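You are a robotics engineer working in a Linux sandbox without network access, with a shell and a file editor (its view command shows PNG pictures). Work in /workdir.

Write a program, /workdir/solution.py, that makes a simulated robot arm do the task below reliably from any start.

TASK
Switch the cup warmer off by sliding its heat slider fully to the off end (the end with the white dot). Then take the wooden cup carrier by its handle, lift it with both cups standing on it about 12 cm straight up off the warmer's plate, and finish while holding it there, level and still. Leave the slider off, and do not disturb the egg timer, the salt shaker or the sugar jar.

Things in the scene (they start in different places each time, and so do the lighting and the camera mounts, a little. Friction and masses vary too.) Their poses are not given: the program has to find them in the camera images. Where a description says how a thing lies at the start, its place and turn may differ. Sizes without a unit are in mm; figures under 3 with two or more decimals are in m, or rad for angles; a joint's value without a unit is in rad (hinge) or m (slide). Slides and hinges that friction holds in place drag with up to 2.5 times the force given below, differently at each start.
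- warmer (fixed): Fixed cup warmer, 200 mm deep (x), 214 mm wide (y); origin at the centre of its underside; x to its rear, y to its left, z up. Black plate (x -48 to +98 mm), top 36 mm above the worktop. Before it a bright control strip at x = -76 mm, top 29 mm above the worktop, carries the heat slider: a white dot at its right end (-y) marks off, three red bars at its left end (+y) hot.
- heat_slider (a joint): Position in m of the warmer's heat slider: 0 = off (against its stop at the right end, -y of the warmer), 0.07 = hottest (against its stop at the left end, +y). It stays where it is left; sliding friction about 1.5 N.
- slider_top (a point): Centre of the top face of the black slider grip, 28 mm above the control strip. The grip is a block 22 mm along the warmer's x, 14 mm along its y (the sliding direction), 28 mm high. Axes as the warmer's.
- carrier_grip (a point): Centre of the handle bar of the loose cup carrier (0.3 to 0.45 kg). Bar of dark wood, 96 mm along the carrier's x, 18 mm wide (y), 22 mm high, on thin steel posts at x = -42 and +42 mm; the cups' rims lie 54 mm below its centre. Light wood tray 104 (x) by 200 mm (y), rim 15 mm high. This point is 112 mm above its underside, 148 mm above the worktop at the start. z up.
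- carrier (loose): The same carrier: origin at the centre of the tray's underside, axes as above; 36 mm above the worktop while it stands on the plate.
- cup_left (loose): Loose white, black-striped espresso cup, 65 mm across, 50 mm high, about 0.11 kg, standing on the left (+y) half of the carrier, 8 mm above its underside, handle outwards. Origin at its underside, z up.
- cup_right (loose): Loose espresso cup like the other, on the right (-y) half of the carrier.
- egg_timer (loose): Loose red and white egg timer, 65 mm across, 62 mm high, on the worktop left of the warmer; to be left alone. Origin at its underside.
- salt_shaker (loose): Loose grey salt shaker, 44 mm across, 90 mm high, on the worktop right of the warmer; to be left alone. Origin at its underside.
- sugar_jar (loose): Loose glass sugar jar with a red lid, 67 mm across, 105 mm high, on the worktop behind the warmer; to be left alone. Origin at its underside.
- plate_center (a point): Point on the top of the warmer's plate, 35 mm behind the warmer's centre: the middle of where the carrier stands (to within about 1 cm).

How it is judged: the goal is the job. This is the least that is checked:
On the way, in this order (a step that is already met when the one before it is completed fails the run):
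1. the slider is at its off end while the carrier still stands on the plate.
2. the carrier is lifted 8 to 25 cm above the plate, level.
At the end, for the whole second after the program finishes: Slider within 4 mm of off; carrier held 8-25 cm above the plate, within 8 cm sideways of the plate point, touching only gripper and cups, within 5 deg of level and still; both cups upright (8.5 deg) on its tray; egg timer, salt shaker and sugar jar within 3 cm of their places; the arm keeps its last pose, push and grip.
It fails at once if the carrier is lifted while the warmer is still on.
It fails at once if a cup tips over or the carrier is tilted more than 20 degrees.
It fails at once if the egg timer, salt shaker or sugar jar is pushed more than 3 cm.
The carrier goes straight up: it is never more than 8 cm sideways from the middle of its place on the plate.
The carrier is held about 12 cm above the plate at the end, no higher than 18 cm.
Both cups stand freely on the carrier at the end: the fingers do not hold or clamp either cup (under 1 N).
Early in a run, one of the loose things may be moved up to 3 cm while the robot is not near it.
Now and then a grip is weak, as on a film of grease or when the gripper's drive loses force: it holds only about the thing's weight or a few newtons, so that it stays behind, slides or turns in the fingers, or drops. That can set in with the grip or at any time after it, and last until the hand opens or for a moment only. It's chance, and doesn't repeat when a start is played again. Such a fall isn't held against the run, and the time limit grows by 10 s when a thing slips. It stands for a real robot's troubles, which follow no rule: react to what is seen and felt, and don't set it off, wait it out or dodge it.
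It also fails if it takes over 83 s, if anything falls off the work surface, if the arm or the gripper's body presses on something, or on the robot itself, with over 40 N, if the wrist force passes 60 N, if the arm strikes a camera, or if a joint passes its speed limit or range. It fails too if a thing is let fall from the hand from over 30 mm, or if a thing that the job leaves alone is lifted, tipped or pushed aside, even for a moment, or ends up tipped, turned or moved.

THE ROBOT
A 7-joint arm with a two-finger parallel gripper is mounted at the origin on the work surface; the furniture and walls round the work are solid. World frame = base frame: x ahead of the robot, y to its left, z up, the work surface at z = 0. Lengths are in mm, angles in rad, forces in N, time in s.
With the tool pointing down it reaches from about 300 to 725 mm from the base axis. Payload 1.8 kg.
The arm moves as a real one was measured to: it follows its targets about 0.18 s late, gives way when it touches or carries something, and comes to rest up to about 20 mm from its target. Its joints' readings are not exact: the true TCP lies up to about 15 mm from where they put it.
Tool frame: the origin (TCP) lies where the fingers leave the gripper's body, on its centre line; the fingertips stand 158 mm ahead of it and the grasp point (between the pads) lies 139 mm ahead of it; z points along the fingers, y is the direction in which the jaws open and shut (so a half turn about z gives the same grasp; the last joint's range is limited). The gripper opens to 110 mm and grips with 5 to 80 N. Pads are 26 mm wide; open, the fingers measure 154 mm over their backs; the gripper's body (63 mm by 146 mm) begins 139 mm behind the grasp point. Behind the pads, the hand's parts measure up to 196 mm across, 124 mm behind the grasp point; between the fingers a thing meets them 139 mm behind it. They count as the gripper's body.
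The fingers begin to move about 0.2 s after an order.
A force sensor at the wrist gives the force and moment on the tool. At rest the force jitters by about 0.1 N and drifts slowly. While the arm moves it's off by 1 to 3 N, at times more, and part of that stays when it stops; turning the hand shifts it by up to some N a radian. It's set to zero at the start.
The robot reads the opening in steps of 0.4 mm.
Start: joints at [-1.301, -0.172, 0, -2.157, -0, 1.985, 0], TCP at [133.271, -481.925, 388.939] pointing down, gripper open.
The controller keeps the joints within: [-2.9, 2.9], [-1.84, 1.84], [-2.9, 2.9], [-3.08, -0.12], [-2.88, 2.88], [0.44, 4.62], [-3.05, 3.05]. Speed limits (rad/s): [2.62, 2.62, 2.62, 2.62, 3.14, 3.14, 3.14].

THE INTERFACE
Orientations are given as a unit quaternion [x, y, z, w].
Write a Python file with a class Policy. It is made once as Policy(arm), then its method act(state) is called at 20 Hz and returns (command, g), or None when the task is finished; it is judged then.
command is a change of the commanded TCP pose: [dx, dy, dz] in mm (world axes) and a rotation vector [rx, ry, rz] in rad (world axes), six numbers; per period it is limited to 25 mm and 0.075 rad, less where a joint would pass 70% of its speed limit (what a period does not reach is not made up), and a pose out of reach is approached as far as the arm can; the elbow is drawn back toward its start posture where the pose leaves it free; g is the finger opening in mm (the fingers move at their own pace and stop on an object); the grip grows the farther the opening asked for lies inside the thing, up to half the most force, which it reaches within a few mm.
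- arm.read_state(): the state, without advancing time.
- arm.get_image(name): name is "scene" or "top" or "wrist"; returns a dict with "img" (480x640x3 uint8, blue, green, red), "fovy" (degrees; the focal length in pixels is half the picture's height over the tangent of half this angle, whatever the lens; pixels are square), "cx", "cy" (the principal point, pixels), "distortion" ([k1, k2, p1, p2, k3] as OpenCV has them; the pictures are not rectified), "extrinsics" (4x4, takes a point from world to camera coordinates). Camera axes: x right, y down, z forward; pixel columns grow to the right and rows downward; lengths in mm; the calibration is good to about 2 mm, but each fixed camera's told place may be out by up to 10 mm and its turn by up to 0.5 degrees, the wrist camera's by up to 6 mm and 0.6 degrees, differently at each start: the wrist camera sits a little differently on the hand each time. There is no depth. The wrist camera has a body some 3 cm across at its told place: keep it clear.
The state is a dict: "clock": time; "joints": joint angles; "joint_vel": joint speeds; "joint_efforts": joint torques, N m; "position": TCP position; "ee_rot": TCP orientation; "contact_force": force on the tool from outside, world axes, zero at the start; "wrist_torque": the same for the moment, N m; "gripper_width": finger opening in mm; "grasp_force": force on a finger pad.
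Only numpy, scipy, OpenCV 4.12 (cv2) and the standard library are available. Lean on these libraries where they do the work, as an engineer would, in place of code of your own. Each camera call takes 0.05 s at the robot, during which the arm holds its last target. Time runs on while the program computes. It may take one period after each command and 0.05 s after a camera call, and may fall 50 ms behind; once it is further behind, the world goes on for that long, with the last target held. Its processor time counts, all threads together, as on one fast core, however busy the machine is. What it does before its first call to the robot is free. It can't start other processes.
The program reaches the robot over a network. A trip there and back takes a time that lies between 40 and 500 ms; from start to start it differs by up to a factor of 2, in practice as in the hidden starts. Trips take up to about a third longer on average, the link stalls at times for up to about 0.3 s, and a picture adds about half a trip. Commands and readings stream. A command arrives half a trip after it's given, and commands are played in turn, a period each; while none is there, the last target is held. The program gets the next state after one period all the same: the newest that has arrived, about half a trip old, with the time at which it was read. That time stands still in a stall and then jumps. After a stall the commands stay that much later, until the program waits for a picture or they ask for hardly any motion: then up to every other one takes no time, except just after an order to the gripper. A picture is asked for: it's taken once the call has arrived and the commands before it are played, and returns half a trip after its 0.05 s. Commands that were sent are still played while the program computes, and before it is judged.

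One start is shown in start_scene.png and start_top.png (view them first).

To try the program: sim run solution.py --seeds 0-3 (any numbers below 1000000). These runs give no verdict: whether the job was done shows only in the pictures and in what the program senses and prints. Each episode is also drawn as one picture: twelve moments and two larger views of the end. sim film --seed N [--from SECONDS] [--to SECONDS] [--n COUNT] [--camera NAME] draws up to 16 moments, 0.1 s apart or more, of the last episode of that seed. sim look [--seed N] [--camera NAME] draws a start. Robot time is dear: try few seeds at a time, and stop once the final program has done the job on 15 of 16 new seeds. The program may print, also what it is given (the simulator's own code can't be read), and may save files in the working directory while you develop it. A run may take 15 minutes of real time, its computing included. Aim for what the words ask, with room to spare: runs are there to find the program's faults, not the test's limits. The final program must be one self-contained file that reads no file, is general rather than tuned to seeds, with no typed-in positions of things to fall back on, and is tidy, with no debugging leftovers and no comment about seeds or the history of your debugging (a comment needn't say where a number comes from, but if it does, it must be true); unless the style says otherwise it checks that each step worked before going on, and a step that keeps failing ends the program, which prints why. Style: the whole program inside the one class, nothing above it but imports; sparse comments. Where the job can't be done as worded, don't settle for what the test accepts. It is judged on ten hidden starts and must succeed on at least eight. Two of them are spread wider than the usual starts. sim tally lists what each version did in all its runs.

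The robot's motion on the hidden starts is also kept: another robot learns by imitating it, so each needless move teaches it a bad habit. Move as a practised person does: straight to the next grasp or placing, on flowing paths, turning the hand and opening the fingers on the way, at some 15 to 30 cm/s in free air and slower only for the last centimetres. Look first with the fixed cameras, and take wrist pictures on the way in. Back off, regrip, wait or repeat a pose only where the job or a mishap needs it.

View /workdir/start_scene.png

View /workdir/start_top.png

```bash
cd /workdir; ls -la; sim --help; sim run --help; sim look --help; sim film --help; nproc; python3 -V
```

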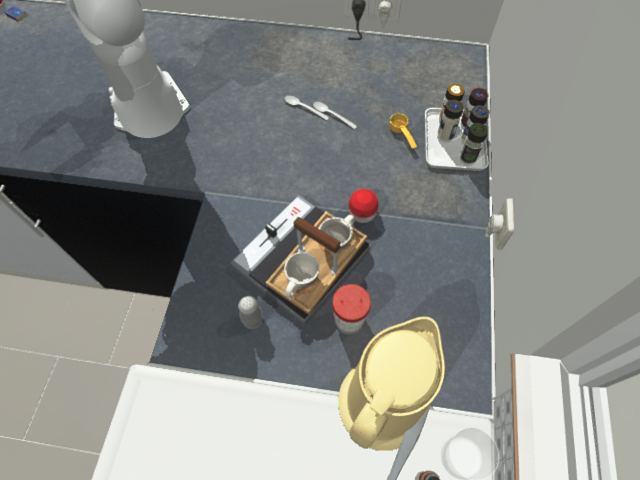

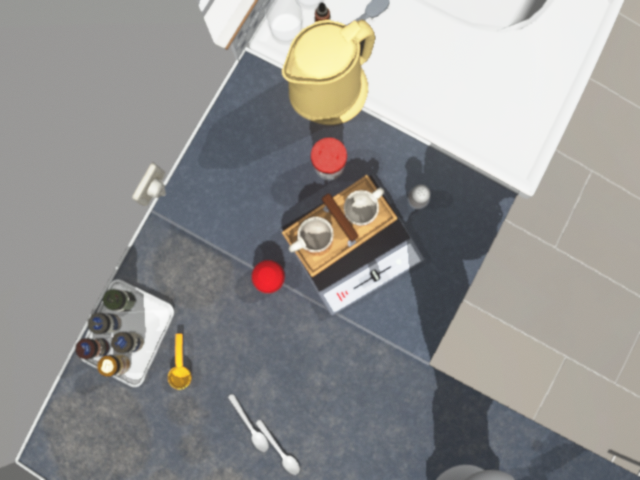

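```text
total 720
drwxr-xr-x  3 agent agent   4096 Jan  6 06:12 .
drwxr-xr-x 23 root  root    4096 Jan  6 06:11 ..
drwxr-xr-x  2 agent agent   4096 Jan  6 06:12 pics
-rw-r--r--  1 agent agent 362095 Jan  1  1970 start_scene.png
-rw-r--r--  1 agent agent 356662 Jan  1  1970 start_top.png
usage: sim [-h] {run,look,film,tally} ...

positional arguments:
  {run,look,film,tally}

options:
  -h, --help            show this help message and exit
usage: sim run [-h] [--seeds SEEDS] [--film] program

positional arguments:
  program

options:
  -h, --help     show this help message and exit
  --seeds SEEDS
  --film
usage: sim look [-h] [--seed SEED] [--camera CAMERA]

options:
  -h, --help       show this help message and exit
  --seed SEED
  --camera CAMERA
usage: sim film [-h] [--seed SEED] [--from START] [--to STOP] [--n N]
                [--camera CAMERA]

options:
  -h, --help       show this help message and exit
  --seed SEED
  --from START
  --to STOP
  --n N
  --camera CAMERA
4
Python 3.13.15
```

```bash
cd /workdir; for s in 1 2 3; do sim look --seed $s; done; sim look --seed 1 --camera wrist; ls -la pics . ; sim tally; python3 -c "import numpy,scipy,cv2;print(numpy.__version__,scipy.__version__,cv2.__version__)"; pip list 2>/dev/null
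```

```text
picture: /workdir/pics/look_1.png
picture: /workdir/pics/look_2.png
picture: /workdir/pics/look_3.png
picture: /workdir/pics/look_4.png
.:
total 720
drwxr-xr-x  3 agent agent   4096 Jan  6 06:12 .
drwxr-xr-x 23 root  root    4096 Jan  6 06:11 ..
drwxr-xr-x  2 agent agent   4096 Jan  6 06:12 pics
-rw-r--r--  1 agent agent 362095 Jan  1  1970 start_scene.png
-rw-r--r--  1 agent agent 356662 Jan  1  1970 start_top.png

pics:
total 1596
drwxr-xr-x 2 agent agent   4096 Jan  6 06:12 .
drwxr-xr-x 3 agent agent   4096 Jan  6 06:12 ..
-rw-r--r-- 1 agent agent 366656 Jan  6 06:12 look_1.png
-rw-r--r-- 1 agent agent 373473 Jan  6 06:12 look_2.png
-rw-r--r-- 1 agent agent 367032 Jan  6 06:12 look_3.png
-rw-r--r-- 1 agent agent 508007 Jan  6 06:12 look_4.png
no runs yet
2.3.5 1.16.1 4.12.0
```

View /workdir/pics/look_1.png

View /workdir/pics/look_2.png

View /workdir/pics/look_3.png

View /workdir/pics/look_4.png

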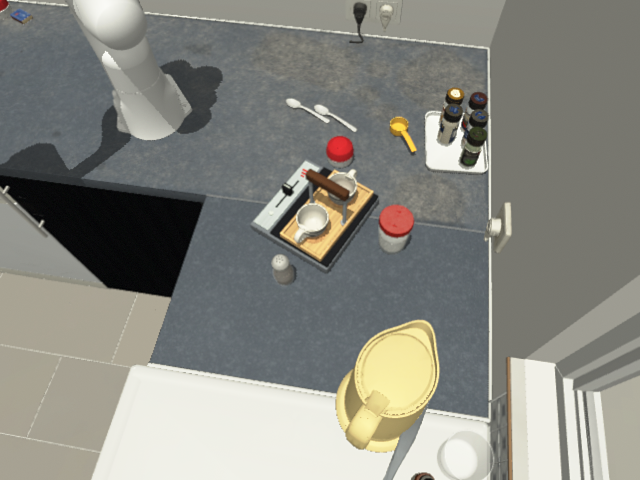

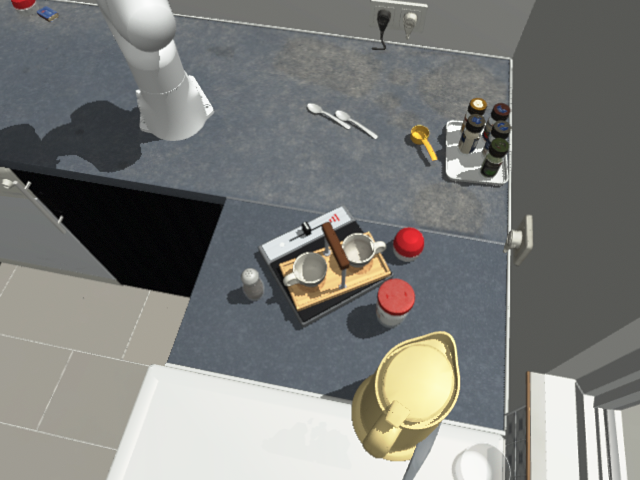

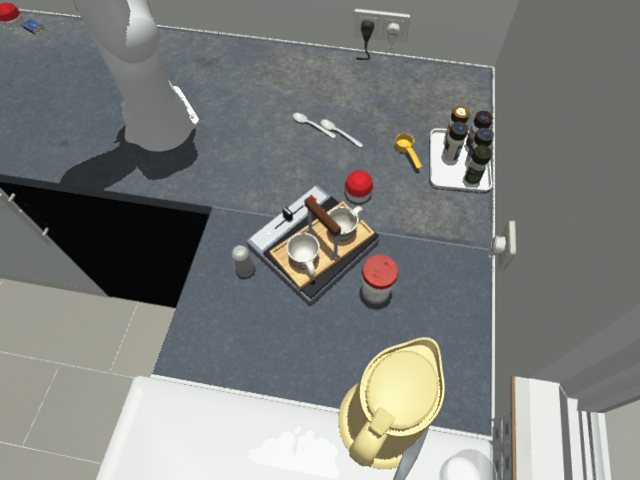

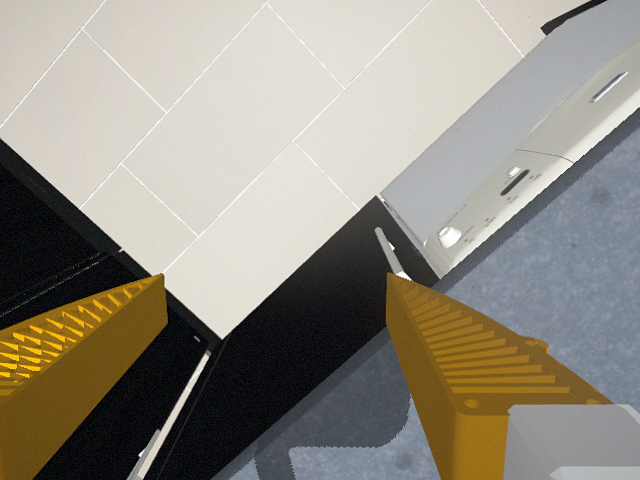

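```bash
cd /workdir; mkdir -p dev data; cat > dev/probe0.py <<'E'
import numpy as np, pickle, time, os
class Policy:
    def __init__(s, arm):
        s.arm=arm
        print(arm.read_state())
        d={}
        for n in ('top','scene','wrist'):
            d[n]=arm.get_image(n)
            print(n,{k:v for k,v in d[n].items() if k!='img'}, arm.read_state()['clock'])
        d['state']=arm.read_state()
        k=len([f for f in os.listdir('/workdir/data') if f.startswith('s')])
        pickle.dump(d,open('/workdir/data/s%d_%d.pkl'%(k,int(d['top']['img'].sum())%10000),'wb'))
    def act(s,st):
        return None
E
sim run dev/probe0.py --seeds 0; ls data
```

```text
seed 0: ran (2.98 s)
  peaks (forces smoothed over 0.04 s; joint_speed as a share of its limit): {'wrist_N': 0.05, 'joint_speed': 0.0}
  printed:
    {'clock': 0.0, 'joints': array([-1.30100251e+00, -1.61654225e-01,  5.33568564e-06, -2.15632632e+00,
            1.66408847e-06,  1.98544563e+00,  4.87090556e-06]), 'joint_vel': array([-2.01553382e-03, -2.37734567e-04, -1.63312997e-03,  2.75532923e-04,
            1.04570844e-03,  2.75578795e-03,  6.46817635e-05]), 'joint_efforts': array([-1.33861380e-02, -2.87900087e+01, -1.77163806e-01,  2.59524240e+01,
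            7.49245875e-01,  2.83783274e+00, -3.19081482e-02]), 'position': array([ 133.46935446, -482.6360798 ,  384.11587898]), 'ee_rot': array([ 0.79577179, -0.60557904, -0.00367092, -0.00279394]), 'contact_force': array([0., 0., 0.]), 'wrist_torque': array([-0.00440378, -0.00284853, -0.00662398]), 'grasp_force': 0.0, 'gripper_width': 110.376}
    top {'fovy': 36.83414339510913, 'cx': 318.81266134974834, 'cy': 245.85693852854257, 'distortion': array([-0.24648447,  0.        ,  0.        ,  0.        ,  0.        ]), 'extrinsics': array([[-1.90650205e-04, -9.99998747e-01,  1.57131221e-03,
             2.78935536e+02],
           [-9.93056837e-01,  4.48435091e-06, -1.17635530e-01,
             5.36242582e+02],
           [ 1.17635375e-01, -1.58282957e-03, -9.93055594e-01,
             1.36428477e+03],
           [ 0.00000000e+00,  0.00000000e+00,  0.00000000e+00,
             1.00000000e+00]])} 0.4
    scene {'fovy': 53.84056629649648, 'cx': 331.85072086964965, 'cy': 236.0895010858579, 'distortion': array([-0.01947874,  0.        ,  0.        ,  0.        ,  0.        ]), 'extrinsics': array([[ 3.47077919e-01,  9.37797495e-01, -8.53095471e-03,
            -4.05797745e+02],
           [ 8.03101101e-01, -3.01899920e-01, -5.13697440e-01,
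            -2.60614132e+02],
           [-4.84319667e-01,  1.71441819e-01, -8.57928996e-01,
             1.20481833e+03],
           [ 0.00000000e+00,  0.00000000e+00,  0.00000000e+00,
             1.00000000e+00]])} 0.9583
    wrist {'fovy': 54.97881320995205, 'cx': 323.3668045562626, 'cy': 246.74061731363705, 'distortion': array([0.01229367, 0.        , 0.        , 0.        , 0.        ]), 'extrinsics': array([[-9.63829510e-01, -2.66517320e-01,  1.09242064e-03,
            -1.88277905e+01],
           [-2.59125102e-01,  9.38039462e-01,  2.30078572e-01,
             4.55419492e+02],
           [-6.23446579e-02,  2.21473443e-01, -9.73171443e-01,
             5.67260126e+02],
           [ 0.00000000e+00,  0.00000000e+00,  0.00000000e+00,
             1.00000000e+00]])} 1.5167
1 run
s0_435.pkl
```

```bash
cd /workdir; sed -i '/print(/d' dev/probe0.py; sim run dev/probe0.py --seeds 1-11 | grep -v peaks; ls data pics
cat > dev/m.py <<'E'
import pickle,glob,cv2,numpy as np
from scipy.spatial.transform import Rotation as R
np.set_printoptions(precision=3,suppress=True)
fs=sorted(glob.glob('data/s*.pkl'),key=lambda f:int(f.split('/s')[1].split('_')[0]))
ims=[]
for f in fs:
    d=pickle.load(open(f,'rb'))
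    ims.append(d['top']['img'])
    s=d['state']; T=np.eye(4); T[:3,:3]=R.from_quat(s['ee_rot']).as_matrix(); T[:3,3]=s['position']
    C=np.linalg.inv(T)@np.linalg.inv(d['wrist']['extrinsics'])
    print(f,s['clock'],np.linalg.inv(d['top']['extrinsics'])[:3,3],np.linalg.inv(d['scene']['extrinsics'])[:3,3],C[:3,3],d['wrist']['fovy'],s['position'])
print(C)
cv2.imwrite('dev/m.png',np.vstack([np.hstack(ims[i:i+3]) for i in range(0,12,3)]))
E
python3 dev/m.py
```

View /workdir/dev/m.png

```text
seed 1: ran (2.61 s)
seed 2: ran (3.48 s)
seed 3: ran (3.43 s)
seed 4: ran (2.8 s)
seed 5: ran (2.94 s)
seed 6: ran (2.6 s)
seed 7: ran (2.88 s)
seed 8: ran (2.62 s)
seed 9: ran (3.23 s)
seed 10: ran (2.78 s)
seed 11: ran (3.59 s)
11 run
data:
s0_435.pkl
s10_5684.pkl
s11_5110.pkl
s1_8337.pkl
s2_6531.pkl
s3_1740.pkl
s4_8287.pkl
s5_594.pkl
s6_4431.pkl
s7_3639.pkl
s8_4793.pkl
s9_3115.pkl

pics:
look_1.png
look_2.png
look_3.png
look_4.png
data/s0_435.pkl 1.5167 [ 372.084  281.092 1417.454] [933.66  95.32 896.31] [ 72.377  18.348 -63.833] 54.97881320995205 [ 133.467 -482.639  384.116]
data/s1_8337.pkl 1.1833 [ 366.914  271.912 1409.794] [951.562 114.874 895.148] [ 72.378  18.35  -63.843] 54.97881320995205 [ 133.467 -482.637  384.116]
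data/s2_6531.pkl 1.9167 [ 371.477  262.297 1437.205] [938.568 110.823 905.49 ] [ 72.373  18.355 -63.842] 54.97881320995205 [ 133.469 -482.638  384.113]
data/s3_1740.pkl 1.9583 [ 356.692  262.474 1443.132] [927.713  98.243 900.936] [ 72.366  18.361 -63.852] 54.97881320995205 [ 133.469 -482.639  384.118]
data/s4_8287.pkl 1.35 [ 369.924  269.538 1404.643] [944.629 120.42  920.382] [ 72.381  18.35  -63.845] 54.97881320995205 [ 133.468 -482.637  384.114]
data/s5_594.pkl 1.475 [ 345.6    268.997 1435.827] [942.472 125.509 895.913] [ 72.368  18.36  -63.85 ] 54.97881320995205 [ 133.468 -482.637  384.115]
data/s6_4431.pkl 1.175 [ 351.611  251.272 1439.586] [952.328 126.562 921.091] [ 72.377  18.35  -63.838] 54.97881320995205 [ 133.467 -482.638  384.118]
data/s7_3639.pkl 1.4167 [ 367.228  278.723 1407.551] [918.659 105.291 890.747] [ 72.381  18.353 -63.849] 54.97881320995205 [ 133.47  -482.637  384.113]
data/s8_4793.pkl 1.1917 [ 344.383  273.542 1431.609] [921.09  117.175 913.787] [ 72.366  18.358 -63.857] 54.97881320995205 [ 133.465 -482.638  384.113]
data/s9_3115.pkl 1.7333 [ 345.733  266.44  1435.618] [927.75  129.669 894.986] [ 72.376  18.355 -63.855] 54.97881320995205 [ 133.469 -482.638  384.116]
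data/s10_5684.pkl 1.3333 [ 358.515  262.888 1440.974] [920.442 120.103 894.12 ] [ 72.377  18.355 -63.841] 54.97881320995205 [ 133.471 -482.637  384.115]
data/s11_5110.pkl 2.0583 [ 344.336  267.438 1409.362] [920.234 120.13  914.18 ] [ 72.372  18.357 -63.861] 54.97881320995205 [ 133.467 -482.637  384.114]
[[ -0.     -0.975  -0.221  72.372]
 [  1.     -0.      0.001  18.357]
 [ -0.001  -0.221   0.975 -63.861]
 [  0.      0.      0.      1.   ]]
```

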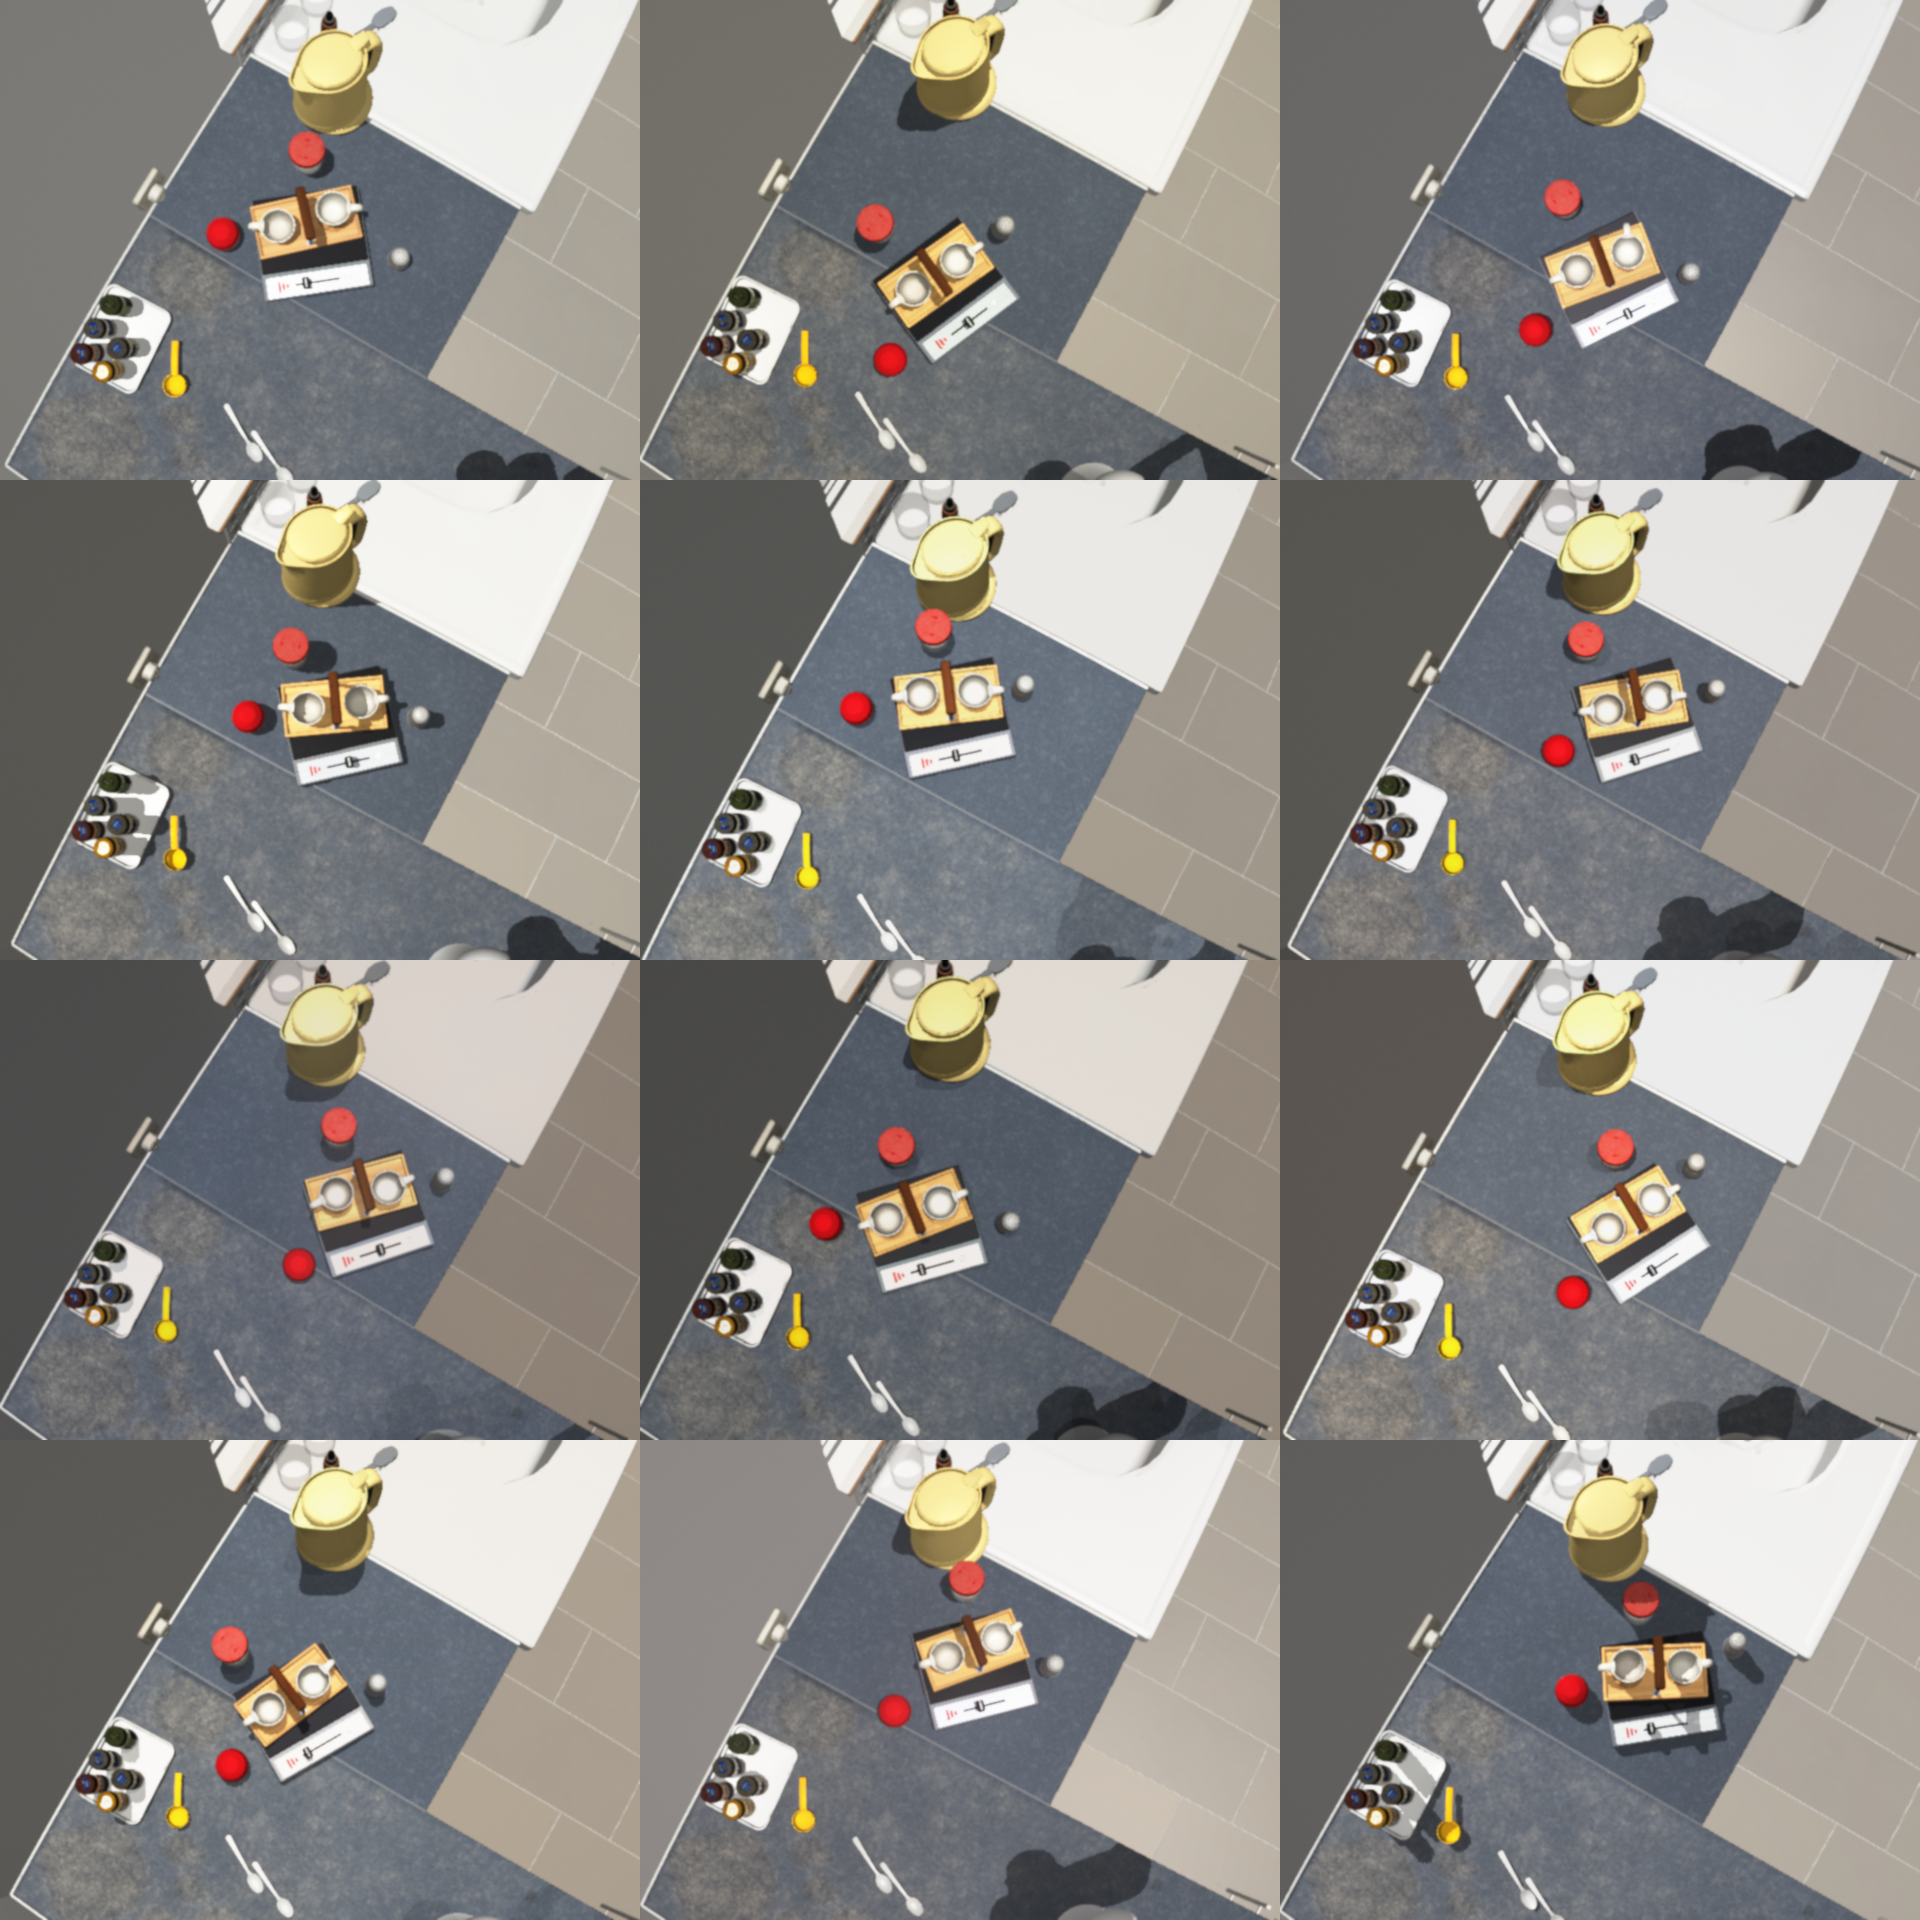

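```bash
cd /workdir; cat > dev/u.py <<'E'
import pickle,glob,cv2,numpy as np
from scipy.spatial.transform import Rotation as R
np.set_printoptions(precision=3,suppress=True,linewidth=160)
fs=sorted(glob.glob('/workdir/data/s*.pkl'),key=lambda f:int(f.split('/s')[-1].split('_')[0]))
def load(i): return pickle.load(open(fs[i],'rb'))
def proj(c,P):
    E=c['extrinsics'];f=240/np.tan(np.radians(c['fovy'])/2)
    q=P@E[:3,:3].T+E[:3,3]; n=q[...,:2]/q[...,2:]
    r=(n**2).sum(-1,keepdims=True)
    return n*(1+c['distortion'][0]*r)*f+[c['cx'],c['cy']]
def bird(c,ctr,z,half,res):
    a=np.arange(-half,half,res)
    Y,X=np.meshgrid(ctr[1]-a,ctr[0]-a)
    uv=proj(c,np.dstack([X,Y,np.full_like(X,z)])).astype(np.float32)
    return cv2.remap(c['img'],uv[...,0],uv[...,1],cv2.INTER_CUBIC)
E
cat > dev/m2.py <<'E'
from u import *
ims=[]
for i in (0,3,11):
    d=load(i)
    ims.append(np.hstack([bird(d[n],(500,270),29,200,.6) for n in('top','scene')]))
cv2.imwrite('dev/m.png',np.vstack(ims))
E
python3 dev/m2.py
```

View /workdir/dev/m.png

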